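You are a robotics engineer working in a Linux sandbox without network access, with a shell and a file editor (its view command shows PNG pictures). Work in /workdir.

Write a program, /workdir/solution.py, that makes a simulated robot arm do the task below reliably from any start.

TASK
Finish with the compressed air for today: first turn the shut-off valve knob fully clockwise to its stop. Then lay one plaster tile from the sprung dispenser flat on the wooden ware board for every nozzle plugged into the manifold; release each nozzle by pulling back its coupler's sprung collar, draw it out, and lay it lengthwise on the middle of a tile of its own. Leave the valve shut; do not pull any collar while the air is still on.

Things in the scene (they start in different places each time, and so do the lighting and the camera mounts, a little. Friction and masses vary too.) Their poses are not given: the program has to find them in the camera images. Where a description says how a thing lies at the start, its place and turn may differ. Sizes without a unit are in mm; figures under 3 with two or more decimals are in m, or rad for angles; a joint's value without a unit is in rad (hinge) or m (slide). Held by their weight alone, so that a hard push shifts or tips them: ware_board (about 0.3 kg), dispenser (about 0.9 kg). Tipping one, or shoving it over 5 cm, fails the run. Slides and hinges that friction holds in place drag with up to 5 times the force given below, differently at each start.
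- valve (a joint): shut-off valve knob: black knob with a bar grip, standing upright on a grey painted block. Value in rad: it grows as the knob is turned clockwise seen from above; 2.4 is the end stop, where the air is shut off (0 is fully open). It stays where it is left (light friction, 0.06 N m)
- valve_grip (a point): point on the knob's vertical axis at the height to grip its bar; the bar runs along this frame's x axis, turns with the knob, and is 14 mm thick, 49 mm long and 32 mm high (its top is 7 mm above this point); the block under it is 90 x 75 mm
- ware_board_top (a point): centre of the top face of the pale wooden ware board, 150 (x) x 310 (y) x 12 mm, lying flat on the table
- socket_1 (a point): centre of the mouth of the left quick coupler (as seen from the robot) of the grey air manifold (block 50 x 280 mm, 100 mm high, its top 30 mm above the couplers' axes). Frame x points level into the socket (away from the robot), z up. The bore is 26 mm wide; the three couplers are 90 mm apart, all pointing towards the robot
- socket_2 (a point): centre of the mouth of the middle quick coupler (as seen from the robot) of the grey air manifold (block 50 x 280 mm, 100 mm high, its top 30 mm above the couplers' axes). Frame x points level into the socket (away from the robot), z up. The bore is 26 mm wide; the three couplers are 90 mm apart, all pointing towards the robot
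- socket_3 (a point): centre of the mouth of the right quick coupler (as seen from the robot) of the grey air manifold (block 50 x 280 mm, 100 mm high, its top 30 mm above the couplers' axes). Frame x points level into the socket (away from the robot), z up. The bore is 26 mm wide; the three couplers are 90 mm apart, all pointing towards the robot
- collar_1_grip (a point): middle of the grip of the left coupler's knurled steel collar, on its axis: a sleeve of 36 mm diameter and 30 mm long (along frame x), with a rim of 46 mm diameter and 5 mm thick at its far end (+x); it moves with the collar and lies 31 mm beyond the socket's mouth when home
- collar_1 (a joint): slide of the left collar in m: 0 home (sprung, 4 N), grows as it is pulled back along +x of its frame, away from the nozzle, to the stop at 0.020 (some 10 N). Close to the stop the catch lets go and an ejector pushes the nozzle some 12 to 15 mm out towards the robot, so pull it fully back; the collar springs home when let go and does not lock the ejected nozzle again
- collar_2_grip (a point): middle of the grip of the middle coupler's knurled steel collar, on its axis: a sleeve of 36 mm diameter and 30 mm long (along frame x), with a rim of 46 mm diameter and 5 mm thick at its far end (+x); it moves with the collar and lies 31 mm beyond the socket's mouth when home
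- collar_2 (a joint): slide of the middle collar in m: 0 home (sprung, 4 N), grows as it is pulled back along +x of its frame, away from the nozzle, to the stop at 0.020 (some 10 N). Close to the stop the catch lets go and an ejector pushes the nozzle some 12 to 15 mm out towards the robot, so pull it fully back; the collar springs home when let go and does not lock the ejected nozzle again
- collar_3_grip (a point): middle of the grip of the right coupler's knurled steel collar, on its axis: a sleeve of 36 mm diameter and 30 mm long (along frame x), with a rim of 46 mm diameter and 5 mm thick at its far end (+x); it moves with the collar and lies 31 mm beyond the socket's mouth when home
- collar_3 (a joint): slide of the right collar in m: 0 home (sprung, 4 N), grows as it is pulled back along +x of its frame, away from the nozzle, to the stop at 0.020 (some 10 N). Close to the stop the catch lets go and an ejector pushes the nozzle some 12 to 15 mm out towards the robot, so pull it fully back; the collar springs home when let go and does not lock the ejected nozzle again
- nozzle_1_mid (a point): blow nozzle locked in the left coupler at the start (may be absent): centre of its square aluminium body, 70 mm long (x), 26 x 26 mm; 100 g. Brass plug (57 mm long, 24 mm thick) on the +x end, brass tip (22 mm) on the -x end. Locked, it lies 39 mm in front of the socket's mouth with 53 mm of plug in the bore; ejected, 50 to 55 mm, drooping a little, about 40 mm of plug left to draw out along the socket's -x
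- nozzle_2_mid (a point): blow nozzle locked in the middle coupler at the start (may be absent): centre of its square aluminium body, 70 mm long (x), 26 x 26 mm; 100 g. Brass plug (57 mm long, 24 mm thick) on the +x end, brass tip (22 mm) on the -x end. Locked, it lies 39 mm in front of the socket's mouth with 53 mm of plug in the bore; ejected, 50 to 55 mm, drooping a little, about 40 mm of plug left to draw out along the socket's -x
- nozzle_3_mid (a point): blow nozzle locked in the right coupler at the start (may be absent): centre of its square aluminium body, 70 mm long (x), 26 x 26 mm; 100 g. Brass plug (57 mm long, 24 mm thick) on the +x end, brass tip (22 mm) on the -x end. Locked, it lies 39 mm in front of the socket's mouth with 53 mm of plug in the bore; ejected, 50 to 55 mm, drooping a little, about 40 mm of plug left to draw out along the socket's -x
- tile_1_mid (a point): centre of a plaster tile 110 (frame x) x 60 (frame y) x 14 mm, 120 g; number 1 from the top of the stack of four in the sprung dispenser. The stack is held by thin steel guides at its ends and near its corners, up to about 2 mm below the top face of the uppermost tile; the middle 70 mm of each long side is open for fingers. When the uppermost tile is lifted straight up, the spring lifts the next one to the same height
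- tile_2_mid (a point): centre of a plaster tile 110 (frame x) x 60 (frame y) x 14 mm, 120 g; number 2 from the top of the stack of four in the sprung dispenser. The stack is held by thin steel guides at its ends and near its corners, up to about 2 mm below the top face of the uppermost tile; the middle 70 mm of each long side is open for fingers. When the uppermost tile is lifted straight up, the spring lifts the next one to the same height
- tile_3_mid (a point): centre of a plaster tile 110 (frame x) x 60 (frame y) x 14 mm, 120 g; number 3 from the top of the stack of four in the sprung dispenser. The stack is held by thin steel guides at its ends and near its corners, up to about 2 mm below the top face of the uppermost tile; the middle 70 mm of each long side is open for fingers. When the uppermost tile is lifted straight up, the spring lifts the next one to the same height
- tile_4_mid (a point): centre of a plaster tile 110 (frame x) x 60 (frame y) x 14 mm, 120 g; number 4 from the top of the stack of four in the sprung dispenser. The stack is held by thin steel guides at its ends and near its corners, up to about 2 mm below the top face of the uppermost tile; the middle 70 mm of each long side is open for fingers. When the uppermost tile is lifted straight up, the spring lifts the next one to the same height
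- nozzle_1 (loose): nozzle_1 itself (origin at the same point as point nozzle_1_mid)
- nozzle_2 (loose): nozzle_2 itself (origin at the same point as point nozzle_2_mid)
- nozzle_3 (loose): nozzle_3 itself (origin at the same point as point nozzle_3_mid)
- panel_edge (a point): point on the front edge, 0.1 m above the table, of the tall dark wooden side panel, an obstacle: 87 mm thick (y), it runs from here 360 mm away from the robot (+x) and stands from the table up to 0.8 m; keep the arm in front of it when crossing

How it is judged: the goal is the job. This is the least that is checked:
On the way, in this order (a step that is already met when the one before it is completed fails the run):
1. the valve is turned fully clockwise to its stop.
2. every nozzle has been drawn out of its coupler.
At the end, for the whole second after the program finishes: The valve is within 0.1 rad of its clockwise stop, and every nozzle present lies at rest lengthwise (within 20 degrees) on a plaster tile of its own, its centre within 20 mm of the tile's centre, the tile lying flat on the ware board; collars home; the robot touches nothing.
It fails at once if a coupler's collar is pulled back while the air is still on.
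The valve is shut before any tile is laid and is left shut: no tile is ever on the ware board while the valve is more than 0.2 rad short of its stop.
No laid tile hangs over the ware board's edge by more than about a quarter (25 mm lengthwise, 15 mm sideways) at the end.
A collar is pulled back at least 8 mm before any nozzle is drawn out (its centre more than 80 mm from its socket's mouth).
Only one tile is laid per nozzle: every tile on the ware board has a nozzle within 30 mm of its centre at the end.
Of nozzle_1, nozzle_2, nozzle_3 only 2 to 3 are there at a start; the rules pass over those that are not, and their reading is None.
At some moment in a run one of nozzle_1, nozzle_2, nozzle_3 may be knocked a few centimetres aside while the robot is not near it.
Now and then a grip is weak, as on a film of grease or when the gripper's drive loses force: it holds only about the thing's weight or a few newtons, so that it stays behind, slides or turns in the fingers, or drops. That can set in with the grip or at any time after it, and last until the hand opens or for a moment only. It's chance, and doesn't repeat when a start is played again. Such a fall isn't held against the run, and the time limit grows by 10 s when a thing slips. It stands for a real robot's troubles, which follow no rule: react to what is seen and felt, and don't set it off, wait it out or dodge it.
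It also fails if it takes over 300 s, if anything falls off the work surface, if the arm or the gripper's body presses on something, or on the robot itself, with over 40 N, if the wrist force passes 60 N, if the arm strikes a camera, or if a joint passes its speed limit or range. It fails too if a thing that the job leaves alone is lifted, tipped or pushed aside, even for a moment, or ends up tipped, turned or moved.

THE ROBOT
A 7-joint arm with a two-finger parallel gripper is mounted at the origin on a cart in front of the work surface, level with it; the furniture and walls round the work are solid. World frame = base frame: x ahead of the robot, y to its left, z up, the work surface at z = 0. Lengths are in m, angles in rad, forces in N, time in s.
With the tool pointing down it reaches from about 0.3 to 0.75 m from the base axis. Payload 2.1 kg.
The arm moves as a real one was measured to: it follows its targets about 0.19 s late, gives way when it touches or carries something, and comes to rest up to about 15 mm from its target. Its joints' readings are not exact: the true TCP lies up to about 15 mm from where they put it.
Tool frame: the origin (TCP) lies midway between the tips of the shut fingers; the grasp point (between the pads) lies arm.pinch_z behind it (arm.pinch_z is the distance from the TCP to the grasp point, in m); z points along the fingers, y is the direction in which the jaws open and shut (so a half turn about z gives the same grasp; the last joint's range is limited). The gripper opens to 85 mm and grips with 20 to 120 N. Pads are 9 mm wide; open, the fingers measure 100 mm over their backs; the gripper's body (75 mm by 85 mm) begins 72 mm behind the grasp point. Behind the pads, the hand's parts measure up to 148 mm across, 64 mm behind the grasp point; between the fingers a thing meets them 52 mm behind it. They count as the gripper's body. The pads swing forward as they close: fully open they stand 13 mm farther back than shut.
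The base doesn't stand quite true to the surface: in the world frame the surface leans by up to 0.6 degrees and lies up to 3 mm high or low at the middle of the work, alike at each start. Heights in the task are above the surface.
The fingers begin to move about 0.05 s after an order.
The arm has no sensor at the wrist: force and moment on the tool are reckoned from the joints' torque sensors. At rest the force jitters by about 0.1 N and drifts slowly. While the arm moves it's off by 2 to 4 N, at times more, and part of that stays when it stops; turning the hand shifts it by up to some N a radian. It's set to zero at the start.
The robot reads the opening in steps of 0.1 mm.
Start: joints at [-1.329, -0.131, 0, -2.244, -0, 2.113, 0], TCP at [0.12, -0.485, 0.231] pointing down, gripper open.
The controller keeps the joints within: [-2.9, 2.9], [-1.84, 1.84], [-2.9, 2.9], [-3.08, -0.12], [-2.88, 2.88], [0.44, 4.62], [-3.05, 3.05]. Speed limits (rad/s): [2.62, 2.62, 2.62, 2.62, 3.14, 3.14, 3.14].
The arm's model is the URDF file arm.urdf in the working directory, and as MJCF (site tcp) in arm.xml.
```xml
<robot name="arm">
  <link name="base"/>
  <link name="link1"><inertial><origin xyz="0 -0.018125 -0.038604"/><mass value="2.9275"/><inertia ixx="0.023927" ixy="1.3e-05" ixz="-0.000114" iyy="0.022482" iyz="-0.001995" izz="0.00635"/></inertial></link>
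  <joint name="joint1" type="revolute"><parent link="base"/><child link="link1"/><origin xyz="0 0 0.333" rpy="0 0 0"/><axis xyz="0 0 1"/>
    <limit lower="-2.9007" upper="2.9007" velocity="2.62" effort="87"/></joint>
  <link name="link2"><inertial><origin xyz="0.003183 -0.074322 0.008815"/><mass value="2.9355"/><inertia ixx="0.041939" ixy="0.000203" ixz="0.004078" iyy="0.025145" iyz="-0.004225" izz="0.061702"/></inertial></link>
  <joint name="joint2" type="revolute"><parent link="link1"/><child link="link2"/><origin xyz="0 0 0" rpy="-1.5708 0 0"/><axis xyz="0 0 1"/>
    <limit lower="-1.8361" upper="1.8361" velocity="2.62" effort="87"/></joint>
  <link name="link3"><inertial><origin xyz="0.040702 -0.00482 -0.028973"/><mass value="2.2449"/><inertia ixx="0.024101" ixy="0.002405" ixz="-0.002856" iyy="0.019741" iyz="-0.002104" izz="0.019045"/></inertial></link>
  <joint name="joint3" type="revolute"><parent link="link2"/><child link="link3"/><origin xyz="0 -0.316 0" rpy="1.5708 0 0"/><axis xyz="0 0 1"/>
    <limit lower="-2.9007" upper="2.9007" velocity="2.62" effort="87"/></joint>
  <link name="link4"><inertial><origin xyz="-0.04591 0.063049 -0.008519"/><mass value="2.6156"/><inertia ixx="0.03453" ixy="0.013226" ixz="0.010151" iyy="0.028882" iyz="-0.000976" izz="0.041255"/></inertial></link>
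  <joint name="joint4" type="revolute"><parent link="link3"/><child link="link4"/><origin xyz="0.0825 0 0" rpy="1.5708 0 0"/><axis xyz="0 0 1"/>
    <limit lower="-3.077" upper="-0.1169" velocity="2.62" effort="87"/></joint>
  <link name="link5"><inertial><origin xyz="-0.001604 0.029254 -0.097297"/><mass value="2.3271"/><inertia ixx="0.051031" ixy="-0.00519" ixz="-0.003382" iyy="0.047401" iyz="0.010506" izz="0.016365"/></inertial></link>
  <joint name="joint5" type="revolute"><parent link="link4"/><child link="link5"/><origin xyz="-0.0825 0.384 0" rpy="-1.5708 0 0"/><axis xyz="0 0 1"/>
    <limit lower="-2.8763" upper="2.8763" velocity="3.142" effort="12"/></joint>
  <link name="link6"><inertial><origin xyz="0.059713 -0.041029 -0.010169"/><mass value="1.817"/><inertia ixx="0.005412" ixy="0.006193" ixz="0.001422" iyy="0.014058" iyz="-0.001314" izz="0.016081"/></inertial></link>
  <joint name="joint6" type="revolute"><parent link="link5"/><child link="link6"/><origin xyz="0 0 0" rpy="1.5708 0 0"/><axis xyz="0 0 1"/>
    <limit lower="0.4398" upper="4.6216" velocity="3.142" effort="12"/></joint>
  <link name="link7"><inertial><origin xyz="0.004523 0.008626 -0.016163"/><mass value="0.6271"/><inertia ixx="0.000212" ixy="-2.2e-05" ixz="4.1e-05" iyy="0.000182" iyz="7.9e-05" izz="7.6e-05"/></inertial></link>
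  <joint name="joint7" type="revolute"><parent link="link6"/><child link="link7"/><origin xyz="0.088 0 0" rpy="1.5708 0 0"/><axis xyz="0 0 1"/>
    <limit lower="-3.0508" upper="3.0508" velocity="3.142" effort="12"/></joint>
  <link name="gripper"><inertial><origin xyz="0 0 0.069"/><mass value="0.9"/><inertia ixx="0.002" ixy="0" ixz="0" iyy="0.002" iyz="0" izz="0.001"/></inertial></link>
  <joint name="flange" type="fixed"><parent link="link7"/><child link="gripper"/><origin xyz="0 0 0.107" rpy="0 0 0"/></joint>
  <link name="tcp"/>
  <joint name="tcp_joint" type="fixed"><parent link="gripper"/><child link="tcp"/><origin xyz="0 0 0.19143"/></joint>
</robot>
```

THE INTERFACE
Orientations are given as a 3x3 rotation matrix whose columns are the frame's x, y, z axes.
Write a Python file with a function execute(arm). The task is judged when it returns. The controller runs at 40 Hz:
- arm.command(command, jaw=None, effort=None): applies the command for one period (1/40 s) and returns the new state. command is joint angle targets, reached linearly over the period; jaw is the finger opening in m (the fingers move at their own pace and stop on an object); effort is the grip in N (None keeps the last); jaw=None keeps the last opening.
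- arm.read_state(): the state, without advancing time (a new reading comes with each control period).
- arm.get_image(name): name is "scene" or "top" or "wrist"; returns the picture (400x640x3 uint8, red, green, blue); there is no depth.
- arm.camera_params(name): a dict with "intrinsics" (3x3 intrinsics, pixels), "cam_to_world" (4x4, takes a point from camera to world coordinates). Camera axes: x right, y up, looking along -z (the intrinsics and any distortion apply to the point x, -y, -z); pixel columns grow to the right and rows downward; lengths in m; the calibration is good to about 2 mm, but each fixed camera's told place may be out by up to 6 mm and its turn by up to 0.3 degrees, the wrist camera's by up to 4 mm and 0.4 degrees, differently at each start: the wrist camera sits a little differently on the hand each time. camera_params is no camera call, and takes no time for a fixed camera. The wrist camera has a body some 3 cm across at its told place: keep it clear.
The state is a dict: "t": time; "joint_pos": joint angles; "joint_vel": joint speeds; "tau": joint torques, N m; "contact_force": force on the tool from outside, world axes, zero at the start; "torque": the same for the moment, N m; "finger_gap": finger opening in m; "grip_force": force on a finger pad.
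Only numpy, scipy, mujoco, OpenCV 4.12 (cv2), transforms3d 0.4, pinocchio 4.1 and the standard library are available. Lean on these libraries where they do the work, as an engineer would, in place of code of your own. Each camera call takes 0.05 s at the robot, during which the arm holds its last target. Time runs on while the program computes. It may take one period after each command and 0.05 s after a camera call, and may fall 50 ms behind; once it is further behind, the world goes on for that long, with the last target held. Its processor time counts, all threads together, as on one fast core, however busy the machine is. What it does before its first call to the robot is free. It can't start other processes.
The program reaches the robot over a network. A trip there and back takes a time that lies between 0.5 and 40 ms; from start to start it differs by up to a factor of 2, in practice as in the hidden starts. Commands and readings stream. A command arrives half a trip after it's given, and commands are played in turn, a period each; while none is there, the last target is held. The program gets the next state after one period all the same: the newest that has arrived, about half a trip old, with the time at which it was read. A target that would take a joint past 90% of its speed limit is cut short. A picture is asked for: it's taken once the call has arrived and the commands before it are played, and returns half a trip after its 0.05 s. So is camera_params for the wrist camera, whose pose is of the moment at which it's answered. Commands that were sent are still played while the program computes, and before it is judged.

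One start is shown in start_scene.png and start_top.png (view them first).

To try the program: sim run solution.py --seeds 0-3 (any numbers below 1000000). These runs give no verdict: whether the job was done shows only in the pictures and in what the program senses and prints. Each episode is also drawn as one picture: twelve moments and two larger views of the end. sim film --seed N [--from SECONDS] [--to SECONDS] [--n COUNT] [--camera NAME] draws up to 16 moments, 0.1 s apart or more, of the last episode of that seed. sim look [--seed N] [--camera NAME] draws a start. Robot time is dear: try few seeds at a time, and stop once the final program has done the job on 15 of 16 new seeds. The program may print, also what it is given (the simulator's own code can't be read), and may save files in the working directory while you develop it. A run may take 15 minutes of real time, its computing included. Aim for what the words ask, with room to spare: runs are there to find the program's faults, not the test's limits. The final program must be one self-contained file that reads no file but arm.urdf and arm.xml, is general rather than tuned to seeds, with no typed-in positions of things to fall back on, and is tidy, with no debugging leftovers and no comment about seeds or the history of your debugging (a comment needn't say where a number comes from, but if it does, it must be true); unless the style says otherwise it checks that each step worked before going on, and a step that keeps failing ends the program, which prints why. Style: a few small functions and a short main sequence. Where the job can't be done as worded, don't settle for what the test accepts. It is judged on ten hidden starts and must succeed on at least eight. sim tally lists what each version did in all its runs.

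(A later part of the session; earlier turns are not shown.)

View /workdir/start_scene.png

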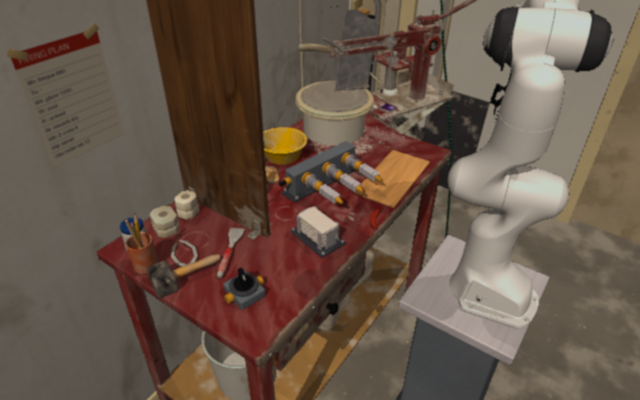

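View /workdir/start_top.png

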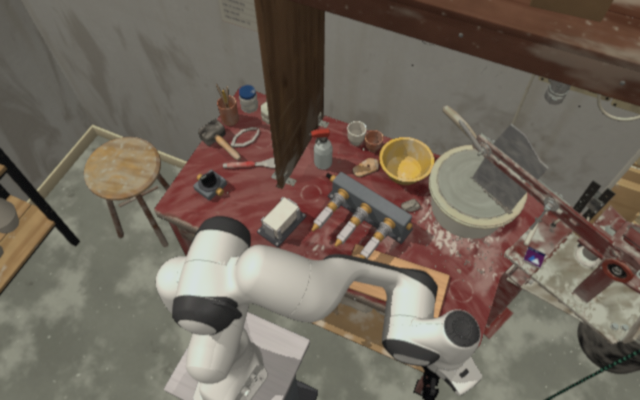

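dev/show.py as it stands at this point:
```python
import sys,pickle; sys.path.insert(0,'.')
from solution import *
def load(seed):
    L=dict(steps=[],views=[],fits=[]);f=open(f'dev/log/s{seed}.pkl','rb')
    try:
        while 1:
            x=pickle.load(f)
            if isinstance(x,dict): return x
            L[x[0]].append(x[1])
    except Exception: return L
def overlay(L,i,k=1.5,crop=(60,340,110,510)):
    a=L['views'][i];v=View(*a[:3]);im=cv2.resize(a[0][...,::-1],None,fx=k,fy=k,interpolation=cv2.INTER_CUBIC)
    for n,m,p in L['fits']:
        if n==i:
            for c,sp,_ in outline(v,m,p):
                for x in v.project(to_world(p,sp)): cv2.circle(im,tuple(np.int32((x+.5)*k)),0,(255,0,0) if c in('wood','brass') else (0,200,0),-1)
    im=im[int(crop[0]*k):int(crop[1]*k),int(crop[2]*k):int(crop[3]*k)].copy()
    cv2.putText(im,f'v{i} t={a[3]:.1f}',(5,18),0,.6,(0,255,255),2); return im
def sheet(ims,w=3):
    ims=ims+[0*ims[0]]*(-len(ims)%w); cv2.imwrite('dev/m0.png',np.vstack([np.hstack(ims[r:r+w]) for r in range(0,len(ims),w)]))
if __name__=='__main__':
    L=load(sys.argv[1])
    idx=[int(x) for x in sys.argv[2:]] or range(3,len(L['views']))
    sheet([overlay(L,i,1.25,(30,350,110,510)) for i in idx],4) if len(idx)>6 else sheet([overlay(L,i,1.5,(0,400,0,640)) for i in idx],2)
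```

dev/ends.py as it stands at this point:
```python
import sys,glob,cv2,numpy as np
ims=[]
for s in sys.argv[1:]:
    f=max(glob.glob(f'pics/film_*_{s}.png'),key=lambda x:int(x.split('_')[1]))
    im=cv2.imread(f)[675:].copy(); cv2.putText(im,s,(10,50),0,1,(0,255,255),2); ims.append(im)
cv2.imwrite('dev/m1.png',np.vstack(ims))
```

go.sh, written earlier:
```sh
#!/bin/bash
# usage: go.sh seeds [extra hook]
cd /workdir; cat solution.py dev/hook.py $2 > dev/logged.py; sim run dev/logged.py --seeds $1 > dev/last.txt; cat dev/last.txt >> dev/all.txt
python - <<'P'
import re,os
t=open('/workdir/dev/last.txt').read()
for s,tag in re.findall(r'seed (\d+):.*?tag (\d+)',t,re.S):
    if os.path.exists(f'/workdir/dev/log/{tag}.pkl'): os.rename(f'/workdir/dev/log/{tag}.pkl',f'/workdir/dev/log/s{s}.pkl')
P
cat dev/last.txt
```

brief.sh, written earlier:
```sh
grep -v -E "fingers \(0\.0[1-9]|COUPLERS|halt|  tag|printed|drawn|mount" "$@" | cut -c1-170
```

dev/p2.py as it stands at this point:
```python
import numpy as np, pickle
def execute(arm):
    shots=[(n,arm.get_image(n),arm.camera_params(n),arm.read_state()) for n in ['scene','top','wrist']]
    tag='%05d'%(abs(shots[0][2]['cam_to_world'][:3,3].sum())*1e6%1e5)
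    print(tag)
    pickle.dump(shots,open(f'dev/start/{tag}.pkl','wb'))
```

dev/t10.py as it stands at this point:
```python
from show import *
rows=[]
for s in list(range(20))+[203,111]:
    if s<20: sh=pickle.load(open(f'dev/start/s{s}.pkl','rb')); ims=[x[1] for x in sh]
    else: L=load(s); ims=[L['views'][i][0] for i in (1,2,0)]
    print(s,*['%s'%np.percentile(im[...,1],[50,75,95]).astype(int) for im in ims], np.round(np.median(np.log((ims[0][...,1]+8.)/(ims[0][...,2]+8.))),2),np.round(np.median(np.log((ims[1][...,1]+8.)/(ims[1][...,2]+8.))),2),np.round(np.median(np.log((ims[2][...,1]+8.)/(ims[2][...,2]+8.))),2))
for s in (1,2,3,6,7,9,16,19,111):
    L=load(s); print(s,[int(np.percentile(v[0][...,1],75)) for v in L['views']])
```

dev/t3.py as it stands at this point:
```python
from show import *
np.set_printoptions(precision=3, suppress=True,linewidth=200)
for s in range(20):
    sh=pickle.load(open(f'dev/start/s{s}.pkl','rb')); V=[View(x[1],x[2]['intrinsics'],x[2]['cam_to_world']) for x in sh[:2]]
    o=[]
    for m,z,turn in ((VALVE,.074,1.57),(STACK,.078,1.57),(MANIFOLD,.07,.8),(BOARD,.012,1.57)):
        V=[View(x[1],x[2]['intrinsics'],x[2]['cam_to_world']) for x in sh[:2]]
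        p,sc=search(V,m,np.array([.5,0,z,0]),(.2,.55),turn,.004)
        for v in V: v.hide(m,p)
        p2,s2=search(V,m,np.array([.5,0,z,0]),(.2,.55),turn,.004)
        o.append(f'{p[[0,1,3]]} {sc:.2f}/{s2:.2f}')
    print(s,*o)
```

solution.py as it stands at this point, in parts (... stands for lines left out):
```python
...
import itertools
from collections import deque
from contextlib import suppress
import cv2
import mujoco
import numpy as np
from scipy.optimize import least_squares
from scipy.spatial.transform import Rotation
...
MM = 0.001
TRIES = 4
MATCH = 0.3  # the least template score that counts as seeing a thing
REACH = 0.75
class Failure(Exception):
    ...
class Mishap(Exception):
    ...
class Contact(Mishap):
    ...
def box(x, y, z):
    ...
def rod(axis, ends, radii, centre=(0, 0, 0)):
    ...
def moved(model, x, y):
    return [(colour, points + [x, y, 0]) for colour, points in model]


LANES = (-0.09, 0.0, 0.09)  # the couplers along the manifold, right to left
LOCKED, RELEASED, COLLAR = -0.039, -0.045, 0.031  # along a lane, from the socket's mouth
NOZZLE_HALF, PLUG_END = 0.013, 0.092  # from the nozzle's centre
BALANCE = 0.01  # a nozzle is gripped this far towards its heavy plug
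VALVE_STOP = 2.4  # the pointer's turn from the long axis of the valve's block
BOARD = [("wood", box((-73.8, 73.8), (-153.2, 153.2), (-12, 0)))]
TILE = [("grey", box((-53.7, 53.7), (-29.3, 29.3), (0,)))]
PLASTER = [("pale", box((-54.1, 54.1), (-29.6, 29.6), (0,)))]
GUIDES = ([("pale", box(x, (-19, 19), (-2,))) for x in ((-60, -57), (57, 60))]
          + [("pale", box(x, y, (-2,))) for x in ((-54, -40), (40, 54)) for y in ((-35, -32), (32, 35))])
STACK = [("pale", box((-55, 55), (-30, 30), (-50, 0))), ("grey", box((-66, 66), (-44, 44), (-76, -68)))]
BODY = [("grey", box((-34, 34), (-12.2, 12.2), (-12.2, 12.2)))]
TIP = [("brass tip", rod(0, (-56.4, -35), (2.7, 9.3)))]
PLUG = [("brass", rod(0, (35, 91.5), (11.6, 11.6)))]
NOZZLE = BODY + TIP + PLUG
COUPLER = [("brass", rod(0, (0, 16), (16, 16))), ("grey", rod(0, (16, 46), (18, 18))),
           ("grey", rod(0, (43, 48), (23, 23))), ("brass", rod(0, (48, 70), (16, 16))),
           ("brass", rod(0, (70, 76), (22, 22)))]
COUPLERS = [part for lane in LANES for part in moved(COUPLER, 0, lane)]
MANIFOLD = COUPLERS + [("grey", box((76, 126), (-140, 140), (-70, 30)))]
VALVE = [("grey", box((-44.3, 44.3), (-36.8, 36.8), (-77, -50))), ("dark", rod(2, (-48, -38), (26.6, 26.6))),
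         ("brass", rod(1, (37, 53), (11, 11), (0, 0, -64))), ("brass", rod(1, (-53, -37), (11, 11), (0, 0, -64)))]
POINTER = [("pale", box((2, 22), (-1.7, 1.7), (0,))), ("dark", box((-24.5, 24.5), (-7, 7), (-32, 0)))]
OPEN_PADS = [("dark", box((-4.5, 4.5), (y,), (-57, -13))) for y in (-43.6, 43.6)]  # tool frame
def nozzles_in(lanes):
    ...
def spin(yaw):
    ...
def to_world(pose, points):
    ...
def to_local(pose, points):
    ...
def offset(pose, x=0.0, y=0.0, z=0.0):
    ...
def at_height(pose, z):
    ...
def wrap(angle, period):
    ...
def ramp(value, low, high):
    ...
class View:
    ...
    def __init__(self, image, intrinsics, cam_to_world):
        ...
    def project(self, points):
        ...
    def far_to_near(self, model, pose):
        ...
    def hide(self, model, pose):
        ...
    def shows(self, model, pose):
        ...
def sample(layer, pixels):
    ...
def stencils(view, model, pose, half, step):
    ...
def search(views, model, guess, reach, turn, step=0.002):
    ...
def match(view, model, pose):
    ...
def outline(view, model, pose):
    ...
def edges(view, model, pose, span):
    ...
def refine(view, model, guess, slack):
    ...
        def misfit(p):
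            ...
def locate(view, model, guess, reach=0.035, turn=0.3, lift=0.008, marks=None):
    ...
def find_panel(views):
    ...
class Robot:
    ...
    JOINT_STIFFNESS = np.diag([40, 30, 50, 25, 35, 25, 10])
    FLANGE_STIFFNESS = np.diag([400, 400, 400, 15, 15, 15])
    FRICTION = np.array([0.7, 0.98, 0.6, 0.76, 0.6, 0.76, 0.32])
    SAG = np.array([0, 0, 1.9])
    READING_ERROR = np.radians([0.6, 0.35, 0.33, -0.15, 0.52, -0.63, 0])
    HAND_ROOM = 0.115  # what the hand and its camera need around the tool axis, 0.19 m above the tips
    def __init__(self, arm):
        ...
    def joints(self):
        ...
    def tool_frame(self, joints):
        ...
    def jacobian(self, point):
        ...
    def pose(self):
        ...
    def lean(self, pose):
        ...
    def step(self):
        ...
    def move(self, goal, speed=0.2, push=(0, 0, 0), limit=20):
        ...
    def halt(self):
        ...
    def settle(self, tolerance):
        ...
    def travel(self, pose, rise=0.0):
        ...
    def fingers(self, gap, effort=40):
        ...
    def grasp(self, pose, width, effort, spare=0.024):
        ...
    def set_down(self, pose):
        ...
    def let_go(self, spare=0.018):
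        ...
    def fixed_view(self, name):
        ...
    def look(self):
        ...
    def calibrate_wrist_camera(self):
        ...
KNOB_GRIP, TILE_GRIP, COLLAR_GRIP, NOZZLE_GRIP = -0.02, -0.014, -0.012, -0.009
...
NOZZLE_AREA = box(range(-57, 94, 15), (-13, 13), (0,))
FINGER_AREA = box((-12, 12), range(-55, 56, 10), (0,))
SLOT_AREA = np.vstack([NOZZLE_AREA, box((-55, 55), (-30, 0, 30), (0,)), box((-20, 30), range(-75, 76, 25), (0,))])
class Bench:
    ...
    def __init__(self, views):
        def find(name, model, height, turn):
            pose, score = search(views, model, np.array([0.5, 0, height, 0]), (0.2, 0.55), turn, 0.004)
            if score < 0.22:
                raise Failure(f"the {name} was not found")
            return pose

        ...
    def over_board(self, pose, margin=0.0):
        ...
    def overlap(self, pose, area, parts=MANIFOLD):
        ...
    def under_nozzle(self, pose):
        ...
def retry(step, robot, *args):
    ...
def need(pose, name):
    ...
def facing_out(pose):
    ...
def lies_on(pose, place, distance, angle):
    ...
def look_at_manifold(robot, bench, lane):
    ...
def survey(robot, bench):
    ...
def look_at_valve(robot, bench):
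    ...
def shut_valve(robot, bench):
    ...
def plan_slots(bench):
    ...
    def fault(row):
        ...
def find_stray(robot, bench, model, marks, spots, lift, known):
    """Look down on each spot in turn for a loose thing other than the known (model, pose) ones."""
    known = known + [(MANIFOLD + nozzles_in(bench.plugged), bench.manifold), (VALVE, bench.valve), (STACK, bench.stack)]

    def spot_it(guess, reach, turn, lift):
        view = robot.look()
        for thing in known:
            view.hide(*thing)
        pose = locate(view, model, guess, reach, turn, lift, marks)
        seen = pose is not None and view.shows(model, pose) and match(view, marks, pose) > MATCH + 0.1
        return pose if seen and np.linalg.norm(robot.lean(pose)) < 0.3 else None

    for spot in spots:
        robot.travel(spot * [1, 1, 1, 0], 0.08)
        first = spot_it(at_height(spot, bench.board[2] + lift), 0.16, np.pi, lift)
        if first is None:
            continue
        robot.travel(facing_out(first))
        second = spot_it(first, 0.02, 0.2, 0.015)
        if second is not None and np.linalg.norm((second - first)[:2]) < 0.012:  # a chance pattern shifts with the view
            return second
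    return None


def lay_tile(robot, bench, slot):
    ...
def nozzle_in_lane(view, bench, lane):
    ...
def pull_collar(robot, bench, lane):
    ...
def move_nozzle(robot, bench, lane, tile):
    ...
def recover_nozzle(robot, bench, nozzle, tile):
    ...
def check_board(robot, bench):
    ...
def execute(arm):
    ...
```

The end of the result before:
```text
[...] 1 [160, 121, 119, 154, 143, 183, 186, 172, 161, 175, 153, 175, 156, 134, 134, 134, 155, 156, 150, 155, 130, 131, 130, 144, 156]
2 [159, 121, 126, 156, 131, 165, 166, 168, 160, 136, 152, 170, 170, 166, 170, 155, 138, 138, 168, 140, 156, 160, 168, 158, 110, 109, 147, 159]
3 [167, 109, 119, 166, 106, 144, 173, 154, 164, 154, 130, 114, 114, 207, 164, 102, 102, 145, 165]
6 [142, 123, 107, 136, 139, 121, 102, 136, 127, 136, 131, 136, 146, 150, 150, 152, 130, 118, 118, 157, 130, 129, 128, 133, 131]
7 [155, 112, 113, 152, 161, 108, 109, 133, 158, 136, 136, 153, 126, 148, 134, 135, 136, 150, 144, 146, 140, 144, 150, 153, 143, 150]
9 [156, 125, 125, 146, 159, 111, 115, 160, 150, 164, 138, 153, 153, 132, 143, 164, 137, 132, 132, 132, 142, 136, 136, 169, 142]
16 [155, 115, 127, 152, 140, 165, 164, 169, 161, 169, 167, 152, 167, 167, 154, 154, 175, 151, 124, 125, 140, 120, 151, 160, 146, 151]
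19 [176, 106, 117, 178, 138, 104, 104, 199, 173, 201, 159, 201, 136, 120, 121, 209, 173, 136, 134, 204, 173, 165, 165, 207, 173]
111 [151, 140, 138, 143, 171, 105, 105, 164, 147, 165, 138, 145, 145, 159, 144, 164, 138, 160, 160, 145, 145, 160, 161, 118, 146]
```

```bash
cd /workdir && sim run dev/p2.py --seeds 20-43 > dev/p2b.txt; python - <<'P'
import re,os,pickle,sys
sys.path[:0]=['.','dev']
t=open('dev/p2b.txt').read()
for s,tag in re.findall(r'seed (\d+): ran.*?printed:\s+(\d+)',t,re.S): os.rename(f'dev/start/{tag}.pkl',f'dev/start/s{s}.pkl')
from show import *
for s in (203,111):
    L=load(s); pickle.dump([(n,L['views'][i][0],dict(intrinsics=L['views'][i][1],cam_to_world=L['views'][i][2])) for n,i in (('scene',1),('top',2))],open(f'dev/start/s{s}.pkl','wb'))
P
cat > dev/t11.py <<'P'
from show import *
from multiprocessing import Pool
np.set_printoptions(precision=3, suppress=True,linewidth=200)
G=lambda z:np.array([.5,0,z,0])
def one(s):
    sh=pickle.load(open(f'dev/start/s{s}.pkl','rb')); mk=lambda:[View(x[1],x[2]['intrinsics'],x[2]['cam_to_world']) for x in sh[:2]]
    o=[]
    for m,z,turn in ((VALVE,.074,1.57),(STACK,.074,1.57),(MANIFOLD,.07,.8),(BOARD,.012,1.57)):
        V=mk()
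        p,sc=search(V,m,G(z),(.2,.55),turn,.004)
        for v in V: v.hide(m,p)
        p2,s2=search(V,m,G(z),(.2,.55),turn,.004)
        o.append(f'{p[[0,1,3]]} {sc:.2f}/{s2:.2f}'+(f'{p2[:2]}' if m in (VALVE,STACK)[:0] or z==.074 else ''))
    return f'{s} '+' '.join(o)+f' {find_panel(mk())}'
for r in Pool(4).map(one,list(range(20,44))+[111,203]): print(r)
P
PYTHONPATH=$PYTHONPATH:dev python dev/t11.py
```

```text
20 [0.404 0.124 0.185] 0.39/0.21[ 0.56  -0.144] [ 0.504  0.228 -0.369] 0.37/0.19[ 0.648 -0.164] [ 0.508 -0.116  0.1  ] 0.51/0.17 [ 0.572 -0.464  0.092] 0.74/0.14 [0.595 0.158]
21 [ 0.436  0.132 -0.092] 0.36/0.20[ 0.58  -0.072] [0.452 0.388 0.   ] 0.33/0.25[0.588 0.004] [ 0.464 -0.04  -0.1  ] 0.52/0.12 [ 0.524 -0.396 -0.092] 0.75/0.15 [0.605 0.16 ]
22 [0.42  0.188 0.462] 0.57/0.20[ 0.592 -0.228] [ 0.456  0.32  -0.185] 0.39/0.23[ 0.608 -0.044] [ 0.488 -0.032 -0.3  ] 0.49/0.11 [ 0.436 -0.444 -0.092] 0.52/0.16 [0.598 0.155]
23 [ 0.52   0.224 -0.646] 0.61/0.18[ 0.696 -0.148] [0.452 0.056 0.   ] 0.42/0.17[ 0.656 -0.072] [ 0.532 -0.144 -0.1  ] 0.51/0.14 [ 0.464 -0.34   0.092] 0.47/0.13 [0.598 0.153]
24 [ 0.428  0.328 -0.554] 0.42/0.18[ 0.588 -0.076] [ 0.484  0.18  -0.277] 0.40/0.18[ 0.368 -0.384] [ 0.492 -0.056 -0.2  ] 0.42/0.15 [ 0.476 -0.412 -0.092] 0.67/0.12 [0.595 0.169]
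25 [0.452 0.336 0.646] 0.52/0.18[ 0.608 -0.104] [0.456 0.16  0.   ] 0.37/0.22[ 0.612 -0.04 ] [ 0.492 -0.08   0.   ] 0.53/0.13 [ 0.52  -0.444  0.   ] 0.75/0.14 [0.587 0.157]
26 [ 0.464  0.252 -0.554] 0.61/0.20[ 0.692 -0.236] [0.452 0.388 0.277] 0.39/0.21[ 0.668 -0.04 ] [ 0.556 -0.048  0.1  ] 0.48/0.12 [ 0.516 -0.352  0.   ] 0.80/0.14 [0.606 0.166]
27 [0.44  0.392 0.185] 0.62/0.19[ 0.588 -0.248] [ 0.488  0.248 -0.277] 0.48/0.18[ 0.656 -0.084] [ 0.516 -0.136 -0.3  ] 0.54/0.12 [ 0.44  -0.428  0.092] 0.61/0.13 [0.605 0.162]
28 [0.42  0.424 0.369] 0.46/0.20[ 0.572 -0.124] [0.456 0.212 0.369] 0.37/0.20[ 0.576 -0.052] [ 0.456 -0.096 -0.1  ] 0.48/0.12 [ 0.452 -0.436 -0.092] 0.61/0.14 [0.595 0.167]
29 [ 0.448  0.336 -0.092] 0.37/0.22[ 0.624 -0.168] [0.484 0.124 0.369] 0.36/0.19[ 0.372 -0.384] [ 0.512 -0.144  0.1  ] 0.47/0.12 [ 0.5   -0.432  0.092] 0.63/0.15 [0.594 0.166]
30 [ 0.436  0.2   -0.462] 0.50/0.17[ 0.612 -0.044] [0.444 0.412 0.   ] 0.31/0.20[ 0.624 -0.22 ] [ 0.492 -0.092  0.   ] 0.51/0.12 [ 0.428 -0.4    0.092] 0.51/0.13 [0.599 0.162]
31 [ 0.508  0.332 -0.092] 0.33/0.24[ 0.64  -0.164] [ 0.436  0.16  -0.092] 0.36/0.22[ 0.632 -0.084] [ 0.532 -0.148  0.2  ] 0.51/0.12 [ 0.48  -0.416 -0.092] 0.55/0.17 [0.599 0.161]
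32 [0.5   0.128 0.092] 0.38/0.19[ 0.608 -0.264] [0.428 0.332 0.   ] 0.33/0.18[ 0.372 -0.384] [ 0.572 -0.14  -0.5  ] 0.40/0.14 [ 0.436 -0.4    0.   ] 0.57/0.14 [0.591 0.166]
33 [ 0.496  0.32  -0.369] 0.39/0.18[ 0.616 -0.244] [0.44  0.164 0.   ] 0.39/0.20[ 0.612 -0.044] [ 0.488 -0.036 -0.3  ] 0.49/0.14 [ 0.508 -0.424  0.092] 0.74/0.12 [0.594 0.154]
34 [0.436 0.14  0.462] 0.40/0.22[ 0.588 -0.132] [0.44  0.364 0.462] 0.35/0.22[ 0.604 -0.168] [ 0.48 -0.12  0.2 ] 0.50/0.12 [ 0.476 -0.416  0.092] 0.57/0.16 [0.606 0.161]
35 [0.448 0.092 0.185] 0.41/0.18[ 0.62  -0.164] [ 0.444  0.304 -0.277] 0.30/0.20[ 0.58  -0.048] [ 0.452 -0.084 -0.1  ] 0.46/0.12 [ 0.452 -0.44  -0.092] 0.58/0.16 [0.591 0.157]
36 [ 0.488  0.252 -0.092] 0.58/0.23[ 0.624 -0.244] [0.46  0.124 0.185] 0.49/0.23[ 0.652 -0.112] [ 0.532 -0.056  0.2  ] 0.55/0.12 [ 0.468 -0.388 -0.092] 0.63/0.16 [0.595 0.162]
37 [0.452 0.404 0.   ] 0.39/0.24[ 0.66  -0.076] [0.476 0.192 0.185] 0.37/0.23[ 0.684 -0.112] [ 0.552 -0.068  0.2  ] 0.54/0.13 [ 0.496 -0.344 -0.092] 0.70/0.15 [0.599 0.162]
38 [0.52  0.048 0.185] 0.39/0.20[ 0.58  -0.256] [ 0.472  0.248 -0.369] 0.32/0.18[ 0.664 -0.092] [ 0.516 -0.148 -0.3  ] 0.43/0.14 [ 0.424 -0.244  0.   ] 0.37/0.11 [0.595 0.157]
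39 [0.42  0.276 0.092] 0.46/0.24[ 0.604 -0.128] [ 0.452  0.416 -0.092] 0.32/0.22[ 0.596 -0.052] [ 0.492 -0.112  0.1  ] 0.55/0.12 [ 0.468 -0.396  0.   ] 0.55/0.18 [0.599 0.16 ]
40 [ 0.464  0.116 -0.277] 0.49/0.19[ 0.604 -0.212] [ 0.468  0.26  -0.369] 0.46/0.20[ 0.588 -0.032] [ 0.488 -0.12   0.1  ] 0.39/0.11 [ 0.456 -0.452 -0.092] 0.60/0.15 [0.61 0.16]
41 [0.5   0.168 0.739] 0.40/0.20[ 0.648 -0.084] [0.424 0.324 0.277] 0.31/0.19[ 0.648 -0.008] [ 0.532 -0.06   0.   ] 0.46/0.14 [ 0.484 -0.44   0.   ] 0.67/0.12 [0.594 0.16 ]
42 [ 0.516  0.256 -0.277] 0.51/0.17[ 0.672 -0.136] [0.452 0.092 0.369] 0.47/0.22[ 0.648 -0.08 ] [ 0.52  -0.112 -0.1  ] 0.47/0.13 [ 0.428 -0.356  0.   ] 0.46/0.12 [0.606 0.155]
43 [0.468 0.348 0.   ] 0.43/0.25[ 0.636 -0.08 ] [0.496 0.2   0.554] 0.45/0.26[ 0.64  -0.124] [ 0.524 -0.06   0.1  ] 0.61/0.15 [ 0.44  -0.368 -0.092] 0.51/0.15 [0.595 0.168]
111 [0.504 0.104 0.462] 0.65/0.20[ 0.604 -0.288] [ 0.44   0.272 -0.277] 0.32/0.19[0.524 0.076] [ 0.556 -0.172 -0.5  ] 0.47/0.12 [ 0.428 -0.336  0.   ] 0.42/0.15 [0.595 0.153]
203 [0.512 0.26  0.   ] 0.35/0.17[ 0.624 -0.088] [ 0.472  0.412 -0.185] 0.19/0.17[ 0.38  -0.388] [ 0.468 -0.052 -0.1  ] 0.39/0.13 [ 0.532 -0.416  0.   ] 0.61/0.16 [0.594 0.172]
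```

```bash
cd /workdir && cat > dev/t12.py <<'P'
from show import *
from multiprocessing import Pool
np.set_printoptions(precision=2, suppress=True,linewidth=200)
G=lambda z:np.array([.5,0,z,0])
VAR={'now':STACK,
 'paleonly':STACK[:1],
 'tall':[("pale", box((-57, 57), (-31, 31), (-58, 0)))],
 'grey':[("grey",STACK[0][1]),STACK[1]],
 'greytall':[("grey", box((-57, 57), (-31, 31), (-58, 0)))],
 'talltwo':[("pale", box((-57, 57), (-31, 31), (-58, 0))),("grey", box((-66, 66), (-44, 44), (-76, -68)))]}
def one(s):
    sh=pickle.load(open(f'dev/start/s{s}.pkl','rb')); mk=lambda:[View(x[1],x[2]['intrinsics'],x[2]['cam_to_world']) for x in sh[:2]]
    V=mk(); man,_=search(V,MANIFOLD,G(.07),(.2,.55),.8,.004); brd,_=search(V,BOARD,G(.012),(.2,.55),1.57,.004)
    ref,_=search(V,STACK,G(.074),(.2,.55),1.57,.004)
    def fresh(extra):
        V=mk()
        for v in V:
            for t in [(MANIFOLD+nozzles_in(LANES),man)]+extra: v.hide(*t)
        return V
    val,sv=search(fresh([]),VALVE,G(.074),(.2,.55),1.57,.004); sv2=search(fresh([(VALVE,val)]),VALVE,G(.074),(.2,.55),1.57,.004)[1]
    o=[(sv,sv2,0,0)]
    for k,m in VAR.items():
        p,sc=search(fresh([(VALVE,val)]),m,G(.074),(.2,.55),1.57,.004)
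        p2,s2=search(fresh([(VALVE,val),(STACK,p)]),m,G(.074),(.2,.55),1.57,.004)
        o.append((sc,s2,np.linalg.norm((p-ref)[:2])*1000,abs(p[3]-ref[3])))
    B=Bench.__new__(Bench);B.board,B.manifold,B.plugged=brd,man,list(LANES)
    try: sl=np.array([to_local(brd,x[:3])[:2] for x in plan_slots(B)]).ravel()*1000
    except Failure: sl=None
    if sl is None or sl[0]<-15 or sl[-1]<60: print(s,'slots',sl)
    return o
R=np.array(Pool(4).map(one,list(range(44))+[111,203]))
for i,k in enumerate(['valve']+list(VAR)):
    r=R[:,i]; print(k,'true',np.sort(r[:,0])[:4],'false',np.sort(r[:,1])[-3:],'ratio',np.sort(r[:,0]/r[:,1])[:4],'dev',np.sort(r[:,2])[-3:],np.sort(r[:,3])[-3:])
P
PYTHONPATH=$PYTHONPATH:dev python dev/t12.py
```

```text
23 slots [ -10. -115.  -10.  -30.  -10.   55.]
38 slots [ -20. -125.  -20.  -35.  -20.   55.]
111 slots [ -10.  -115.   -10.   -37.5  -10.    40. ]
valve true [0.33 0.35 0.37 0.37] false [0.17 0.17 0.17] ratio [1.91 2.31 2.38 2.41] dev [0. 0. 0.] [0. 0. 0.]
now true [0.2  0.3  0.31 0.31] false [0.19 0.19 0.21] ratio [1.13 1.7  1.73 1.79] dev [0.   0.   5.66] [0.   0.09 0.83]
paleonly true [0.38 0.39 0.45 0.46] false [0.26 0.26 0.27] ratio [1.68 1.68 1.85 2.12] dev [16.49 16.49 20.4 ] [0.09 0.09 0.37]
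tall true [0.38 0.39 0.43 0.45] false [0.26 0.26 0.26] ratio [1.73 1.73 1.8  2.06] dev [16.49 16.49 20.4 ] [0.09 0.09 0.28]
grey true [0.53 0.54 0.56 0.59] false [0.39 0.39 0.4 ] ratio [1.37 1.59 1.61 1.68] dev [ 8.94 12.   12.65] [0.09 0.18 0.37]
greytall true [0.44 0.44 0.51 0.51] false [0.38 0.38 0.39] ratio [1.22 1.33 1.34 1.35] dev [22.63 24.33 25.61] [0.37 0.37 1.11]
talltwo true [0.2  0.28 0.28 0.28] false [0.21 0.22 0.22] ratio [1.03 1.38 1.39 1.46] dev [ 8.    8.   21.54] [0.28 0.28 0.46]
```

```bash
cd /workdir && cat > dev/t13.py <<'P'
from show import *
from multiprocessing import Pool
np.set_printoptions(precision=2, suppress=True,linewidth=200)
G=lambda z:np.array([.5,0,z,0])
VAR={'now':STACK,'paleonly':STACK[:1],'short':[("pale", box((-55, 55), (-30, 30), (-35, 0)))],'both':[STACK[0],("grey",STACK[1][1])]}
def one(s):
    sh=pickle.load(open(f'dev/start/s{s}.pkl','rb')); mk=lambda:[View(x[1],x[2]['intrinsics'],x[2]['cam_to_world']) for x in sh[:2]]
    V=mk(); man,_=search(V,MANIFOLD,G(.07),(.2,.55),.8,.004);val,_=search(V,VALVE,G(.074),(.2,.55),1.57,.004)
    truth=None
    if s in (1,2,3,6,7,9,16,19,111):
        truth=[p for n,m,p in load(s)['fits'] if len(m)==7][-1]
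    out=[]
    for k in ('now','paleonly','short'):
        for hide in (0,1):
            V=mk()
            for v in V:
                if hide: v.hide(MANIFOLD,man)
            p,sc=search(V,VAR[k],G(.074),(.2,.55),1.57,.004)
            for v in V: v.hide(STACK,p)
            out.append(np.r_[sc,search(V,VAR[k],G(.074),(.2,.55),1.57,.004)[1],p, (p-truth)*[1000,1000,1000,1] if truth is not None else [np.nan]*4])
    return out
R=np.array(Pool(4).map(one,list(range(44))+[111,203]))
for i,k in enumerate(itertools.product(('now','paleonly','short'),(0,1))):
    r=R[:,i]; e=r[~np.isnan(r[:,6])]
    print(k,'true',np.sort(r[:,0])[:3],'false',np.sort(r[:,1])[-2:],'ratio',np.sort(r[:,0]/r[:,1])[:4],'dev',np.sort(np.linalg.norm((r-R[:,0])[:,2:4],axis=1))[-2:]*1000)
    print('   ex',e[:,6].round(),'ey',e[:,7].round(),'yaw',e[:,9])
P
PYTHONPATH=$PYTHONPATH:dev python dev/t13.py
```

```text
multiprocessing.pool.RemoteTraceback: 
"""
Traceback (most recent call last):
  File "/workdir/dev/t13.py", line 11, in one
    truth=[p for n,m,p in load(s)['fits'] if len(m)==7][-1]
          ~~~~~~~~~~~~~~~~~~~~~~~~~~~~~~~~~~~~~~~~~~~~~^^^^
IndexError: list index out of range
"""

The above exception was the direct cause of the following exception:

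Traceback (most recent call last):
  File "/workdir/dev/t13.py", line 22, in <module>
    R=np.array(Pool(4).map(one,list(range(44))+[111,203]))
               ~~~~~~~~~~~^^^^^^^^^^^^^^^^^^^^^^^^^^^^^^^
IndexError: list index out of range
```

```bash
cd /workdir && sed -i "s/truth=\[p for n,m,p in load(s)\['fits'\] if len(m)==7\]\[-1\]/truth=[p for n,m,p in load(s)['fits'] if m[0][0] in ('pale','grey') and .065<p[2]<.085 and p[1]>.05 and abs(np.ptp(m[0][1][:,0])-.109)<.004][-1]/" dev/t13.py && PYTHONPATH=$PYTHONPATH:dev python dev/t13.py
```

```text
('now', 0) true [0.19 0.3  0.31] false [0.25 0.26] ratio [1.12 1.3  1.44 1.52] dev [0. 0.]
   ex [ 5.  7.  9. 10.  2. 16.  8.  7.  9.] ey [ -3.  -9. -14. -20.  -6. -22. -14. -10. -25.] yaw [ 0.04  0.03  0.01 -0.01  0.    0.08 -0.02 -0.05 -0.01]
('now', 1) true [0.19 0.3  0.31] false [0.19 0.21] ratio [1.12 1.7  1.72 1.73] dev [0. 0.]
   ex [ 5.  7.  9. 10.  2. 16.  8.  7.  9.] ey [ -3.  -9. -14. -20.  -6. -22. -14. -10. -25.] yaw [ 0.04  0.03  0.01 -0.01  0.    0.08 -0.02 -0.05 -0.01]
('paleonly', 0) true [0.38 0.39 0.45] false [0.32 0.32] ratio [1.72 1.73 1.75 1.8 ] dev [16.49 20.4 ]
   ex [ 5. 11.  9. 10.  6. 16.  4.  7.  5.] ey [  1.  -5. -10.  -4.  -6. -10. -10.  -2. -17.] yaw [ 0.04  0.03  0.01 -0.01  0.   -0.01 -0.02 -0.05 -0.01]
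('paleonly', 1) true [0.38 0.39 0.45] false [0.31 0.32] ratio [1.68 1.68 1.81 1.82] dev [16.49 20.4 ]
   ex [ 5. 11.  9. 10.  6. 16.  4.  7.  5.] ey [  1.  -5. -10.  -4.  -6. -10. -10.  -2. -17.] yaw [ 0.04  0.03  0.01 -0.01  0.   -0.01 -0.02 -0.05 -0.01]
('short', 0) true [0.35 0.42 0.47] false [0.35 0.35] ratio [1.45 1.59 1.71 1.76] dev [20.4 20.4]
   ex [ 1. 15.  9. 10.  6. 16.  4.  7.  5.] ey [  1.  -1. -10.  -4.  -6. -10. -10.  -2. -17.] yaw [ 0.04 -0.07  0.01 -0.01  0.    0.08 -0.02 -0.05 -0.01]
('short', 1) true [0.35 0.42 0.47] false [0.34 0.35] ratio [1.51 1.63 1.72 1.73] dev [20.4 20.4]
   ex [ 1. 15.  9. 10.  6. 16.  4.  7.  5.] ey [  1.  -1. -10.  -4.  -6. -10. -10.  -2. -17.] yaw [ 0.04 -0.07  0.01 -0.01  0.    0.08 -0.02 -0.05 -0.01]
```

```bash
cd /workdir && python - <<'P'
s=open('solution.py').read()
def rep(a,b):
    global s
    assert s.count(a)==1,a
    s=s.replace(a,b)
rep('''STACK = [("pale", box((-55, 55), (-30, 30), (-50, 0))), ("grey", box((-66, 66), (-44, 44), (-76, -68)))]
''','''STACK = [("pale", box((-55, 55), (-30, 30), (-50, 0)))]
DISPENSER = STACK + [("grey", box((-66, 66), (-44, 44), (-76, -68)))]
''')
rep('''    known = known + [(MANIFOLD + nozzles_in(bench.plugged), bench.manifold), (VALVE, bench.valve), (STACK, bench.stack)]
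''','''    manifold = MANIFOLD + nozzles_in(bench.plugged)
    known = known + [(manifold, bench.manifold), (VALVE, bench.valve), (DISPENSER, bench.stack)]
''')
rep("if score < 0.22:","if score < 0.2:")
open('solution.py','w').write(s)
P
dev/go.sh 203,38 | dev/brief.sh | grep -v "fingers"; python dev/ends.py 203 38
```

View /workdir/dev/m1.png

```text
seed 203: ran (170.91 s, 3.02 s of it while the program computed)
  peaks (forces smoothed over 0.04 s; joint_speed as a share of its limit): {'wrist_N': 20.25, 'joint_speed': 0.58}
    rough [0.5943 0.1718] [0.512 0.26  0.074 0.   ] [0.468  0.432  0.074  0.1848] [ 0.468 -0.052  0.07  -0.1  ] [ 0.532 -0.416  0.012  0.   ]
       3.1 v3 BOARD [ 0.5188 -0.4258  0.0171 -0.0005] d [-13.2  -9.8   5.1  -0.5] score 0.97 
       5.4 v4 front [ 0.4155 -0.1358  0.0713 -0.1437] d [ 20.1  -1.2   0.8 -18.2] score 0.78 
       5.4 v4 front [ 0.4267 -0.0476  0.0707 -0.1318] d [20.1 -2.2  0.3 -6.3] score 0.80 
       5.4 v4 front [ 0.4379  0.0408  0.0712 -0.1253] d [20.  -3.1  0.7  0.2] score 0.84 
    plugged [-0.09, 0.0, 0.09] slots [np.float64(-0.085), np.float64(0.015), np.float64(0.115)]
       9.4 v5 VALVE [ 0.4983  0.2914  0.0737 -0.0039] d [-13.7  31.4  -0.3  -3.9] score 0.68 
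       9.4 valve reading 2.913427927159819 short -0.9658910475518532
      24.1 v6 VALVE [ 0.4993  0.291   0.0716 -0.0054] d [ 1.1 -0.4 -2.1 -1.6] score 0.62 
      24.1 valve reading 0.7380505284985122 short 0.0018865265336840409
      25.8 v7 front [0.4595 0.4369 0.0747 0.2174] d [-8.5  4.9  0.7 32.6] score 0.70 
      43.1 v8 TILE [ 0.5096 -0.5111  0.0336 -0.0003] d [ 0.9 -0.3  2.5  0.2] score 0.95 
      48.5 v9 front [0.4593 0.4368 0.0746 0.2176] d [-0.2 -0.   0.6  0.2] score 0.68 
      66.1 v10 TILE [ 0.5103 -0.411   0.0313  0.0015] d [ 1.6 -0.1  0.1  1.9] score 0.96 
      71.1 v11 front [0.4592 0.4368 0.0747 0.2178] d [-0.1  0.   0.7  0.1] score 0.68 
      88.4 v12 TILE [ 0.5105 -0.311   0.03   -0.0036] d [ 1.7 -0.2 -1.1 -3.2] score 0.95 
      90.1 v13 front [ 0.4155 -0.1368  0.072  -0.1314] d [18.9 -2.5  3.7 -5.5] score 0.83 
      98.2 v14 front [ 0.4019 -0.1352  0.0697 -0.1342] d [ 5.2 -0.8  1.3 -9.1] score 0.82 
     103.7 v15 front [ 0.3481 -0.1272  0.0692 -0.1547] d [ -1.5   1.1   3.7 -29.5] score 0.56 
     114.8 v16 TILE [ 0.5093 -0.5101  0.0336 -0.0006] d [-0.3  1.   0.  -0.3] score 0.85 
     114.8 v16 TILE [ 0.5103 -0.4109  0.0313 -0.0003] d [-0.1  0.   0.  -1.8] score 0.95 
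     114.8 v16 TILE [ 0.5117 -0.312   0.03   -0.0033] d [ 1.2 -0.9  0.   0.3] score 0.93 
     114.8 v16 NOZZLE [ 0.51   -0.5099  0.0466 -0.0291] d [  0.7   0.2  -0.  -28.5] score 0.53 
     117.4 v17 front [ 0.4267 -0.0476  0.07   -0.1297] d [20.  -2.1 -0.7 -3.5] score 0.82 
     125.5 v18 front [ 0.4125 -0.0457  0.0688 -0.1335] d [ 5.9 -0.1 -2.4 -8. ] score 0.80 
     131.1 v19 front [ 0.3577 -0.0401  0.0682 -0.1319] d [-1.7 -0.  -0.2 -6.4] score 0.58 
     141.8 v20 TILE [ 0.5091 -0.5102  0.0336  0.0001] d [-0.1 -0.   0.   0.7] score 0.84 
     141.8 v20 TILE [ 0.5102 -0.411   0.0313 -0.0009] d [-0.1 -0.   0.  -0.6] score 0.87 
     141.8 v20 TILE [ 0.5119 -0.312   0.03   -0.0035] d [ 0.2 -0.   0.  -0.1] score 0.93 
     141.8 v20 NOZZLE [ 0.51   -0.5099  0.0466 -0.0291] d [  0.8   0.2  -0.  -29.2] score 0.54 
     141.8 v20 NOZZLE [ 0.5124 -0.4116  0.0443 -0.0123] d [  2.3  -0.6   0.  -11.4] score 0.54 
     144.8 v21 front [ 0.4375  0.0421  0.0724 -0.1314] d [20.6 -2.3  0.6 -8.5] score 0.80 
     152.9 v22 front [ 0.4232  0.0439  0.0698 -0.1338] d [ 6.2 -0.7 -2.3 -9.8] score 0.82 
     158.4 v23 front [ 0.3684  0.0507  0.0675 -0.1517] d [ -1.2  -0.2  -1.8 -27.7] score 0.67 
     169.2 v24 TILE [ 0.5091 -0.5101  0.0336 -0.0007] d [-0.1  0.1  0.  -0.9] score 0.84 
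     169.2 v24 TILE [ 0.5101 -0.4109  0.0313 -0.0002] d [-0.   0.1  0.   0.7] score 0.87 
     169.2 v24 TILE [ 0.5117 -0.3119  0.03   -0.0035] d [-0.2  0.1  0.  -0.1] score 0.84 
     169.2 v24 NOZZLE [ 0.51   -0.5099  0.0466 -0.0291] d [  0.9   0.2  -0.  -28.4] score 0.54 
     169.2 v24 NOZZLE [ 0.5125 -0.4115  0.0443 -0.0105] d [  2.3  -0.6   0.  -10.3] score 0.54 
     169.2 v24 NOZZLE [ 0.5152 -0.312   0.043  -0.0315] d [  3.5  -0.1   0.  -28. ] score 0.57 
    Done: the valve is shut and 3 nozzles lie on their tiles
     169.2 end
seed 38: ran (149.63 s, 3.02 s of it while the program computed)
  peaks (forces smoothed over 0.04 s; joint_speed as a share of its limit): {'wrist_N': 20.08, 'joint_speed': 0.58}
    rough [0.5952 0.1574] [0.52   0.048  0.074  0.1848] [ 0.472  0.248  0.074 -0.462] [ 0.516 -0.148  0.07  -0.3  ] [ 0.424 -0.244  0.012  0.   ]
       3.1 v3 BOARD [ 0.4229 -0.2554  0.016  -0.0221] d [ -1.1 -11.4   4.  -22.1] score 0.88 
       4.8 v4 front [ 0.4499 -0.2035  0.0694 -0.3616] d [ 17.1  -3.4  -1.1 -41.2] score 0.86 
       4.8 v4 front [ 0.4806 -0.1191  0.069  -0.3431] d [ 19.3  -4.5  -1.5 -22.7] score 0.87 
       4.8 v4 front [ 0.5112 -0.035   0.0693 -0.3385] d [ 21.6  -5.8  -1.2 -18. ] score 0.81 
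    plugged [-0.09, 0.0, 0.09] slots [np.float64(-0.115), np.float64(-0.015), np.float64(0.085)]
       8.6 v5 VALVE [0.5201 0.0712 0.0719 0.1888] d [ 0.1 23.2 -2.1  4. ] score 0.76 
       8.6 valve reading 2.8477397244920475 short -1.2242819106998297
      22.8 v6 VALVE [0.5197 0.0709 0.0727 0.1868] d [-0.4 -0.3  0.7 -2.1] score 0.75 
      22.8 valve reading 0.9369669605058784 short 0.008611217196013321
      26.1 v7 front [ 0.4616  0.2589  0.0752 -0.4784] d [-10.4  10.9   1.2 -16.4] score 0.67 
      40.5 v8 TILE [ 0.4121 -0.3704  0.031  -0.0187] d [ 1.8 -0.3  1.   3.4] score 0.96 
      42.2 v9 front [ 0.4507 -0.204   0.0691 -0.3724] d [ 18.5  -6.5  -0.5 -24. ] score 0.83 
      50.4 v10 front [ 0.4368 -0.1991  0.0657 -0.3586] d [  4.4  -1.6  -3.5 -11. ] score 0.84 
      56.0 v11 front [ 0.3872 -0.1796  0.069  -0.3807] d [ -0.3   1.3   2.8 -33.1] score 0.74 
      65.6 v12 TILE [ 0.4111 -0.3695  0.031  -0.0329] d [ -1.1   0.9   0.  -14.2] score 0.79 
      65.6 v12 NOZZLE [ 0.4126 -0.3703  0.044  -0.0394] d [ 1.5 -0.8 -0.  -6.5] score 0.56 
      68.6 v13 front [ 0.4613  0.259   0.0753 -0.4775] d [-0.2  0.1  1.3  0.9] score 0.66 
      82.4 v14 TILE [ 0.4146 -0.2704  0.0299 -0.0214] d [ 2.  -0.2 -0.   0.7] score 0.96 
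      84.1 v15 front [ 0.4805 -0.1192  0.0676 -0.3621] d [ 18.7  -6.3  -2.2 -14.6] score 0.82 
      92.3 v16 front [ 0.4665 -0.1144  0.0641 -0.3474] d [ 4.7 -1.6 -5.6 -0. ] score 0.88 
      97.8 v17 front [ 0.4163 -0.0969  0.0675 -0.3555] d [-0.5 -0.4  0.8 -8.1] score 0.75 
     107.1 v18 TILE [ 0.4113 -0.3699  0.031  -0.052 ] d [  0.2  -0.4   0.  -19.1] score 0.79 
     107.1 v18 TILE [ 0.4147 -0.2701  0.0299 -0.0231] d [ 0.   0.3  0.  -1.7] score 0.86 
     107.1 v18 NOZZLE [ 0.4128 -0.3705  0.044  -0.0359] d [ 1.6 -0.7 -0.  16.1] score 0.57 
     107.1 v18 NOZZLE [ 0.4161 -0.2709  0.0429 -0.0221] d [ 1.4 -0.8  0.   1. ] score 0.62 
     110.3 v19 front [ 0.4613  0.259   0.0751 -0.4777] d [ 0.  -0.   1.1 -0.2] score 0.66 
     123.4 v20 TILE [ 0.4166 -0.17    0.0294 -0.0249] d [ 1.8  0.1 -0.5 -2.8] score 0.96 
     125.2 v21 front [ 0.5101 -0.0346  0.0661 -0.3503] d [18.8 -6.7 -4.4 -4.4] score 0.87 
     133.4 v22 front [ 0.4961 -0.0296  0.0636 -0.363 ] d [  4.9  -3.  -10.2 -26.9] score 0.88 
     138.9 v23 front [ 0.446  -0.011   0.0672 -0.3798] d [ -0.   -0.4  -3.8 -43.7] score 0.73 
     147.9 v24 TILE [ 0.4109 -0.37    0.031  -0.0488] d [-0.3 -0.1  0.   3.2] score 0.80 
     147.9 v24 TILE [ 0.4147 -0.2701  0.0299 -0.0248] d [ 0.   0.   0.  -1.7] score 0.86 
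     147.9 v24 TILE [ 0.418  -0.1707  0.0294 -0.0252] d [ 1.3 -0.6  0.  -0.4] score 0.81 
     147.9 v24 NOZZLE [ 0.4128 -0.3705  0.044  -0.038 ] d [ 1.8 -0.5 -0.  10.7] score 0.56 
     147.9 v24 NOZZLE [ 0.4163 -0.271   0.0429 -0.0213] d [ 1.5 -1.   0.   3.4] score 0.61 
     147.9 v24 NOZZLE [ 0.42   -0.1702  0.0424 -0.0909] d [  2.    0.4  -0.  -65.6] score 0.57 
    Done: the valve is shut and 3 nozzles lie on their tiles
     147.9 end
2 run
```

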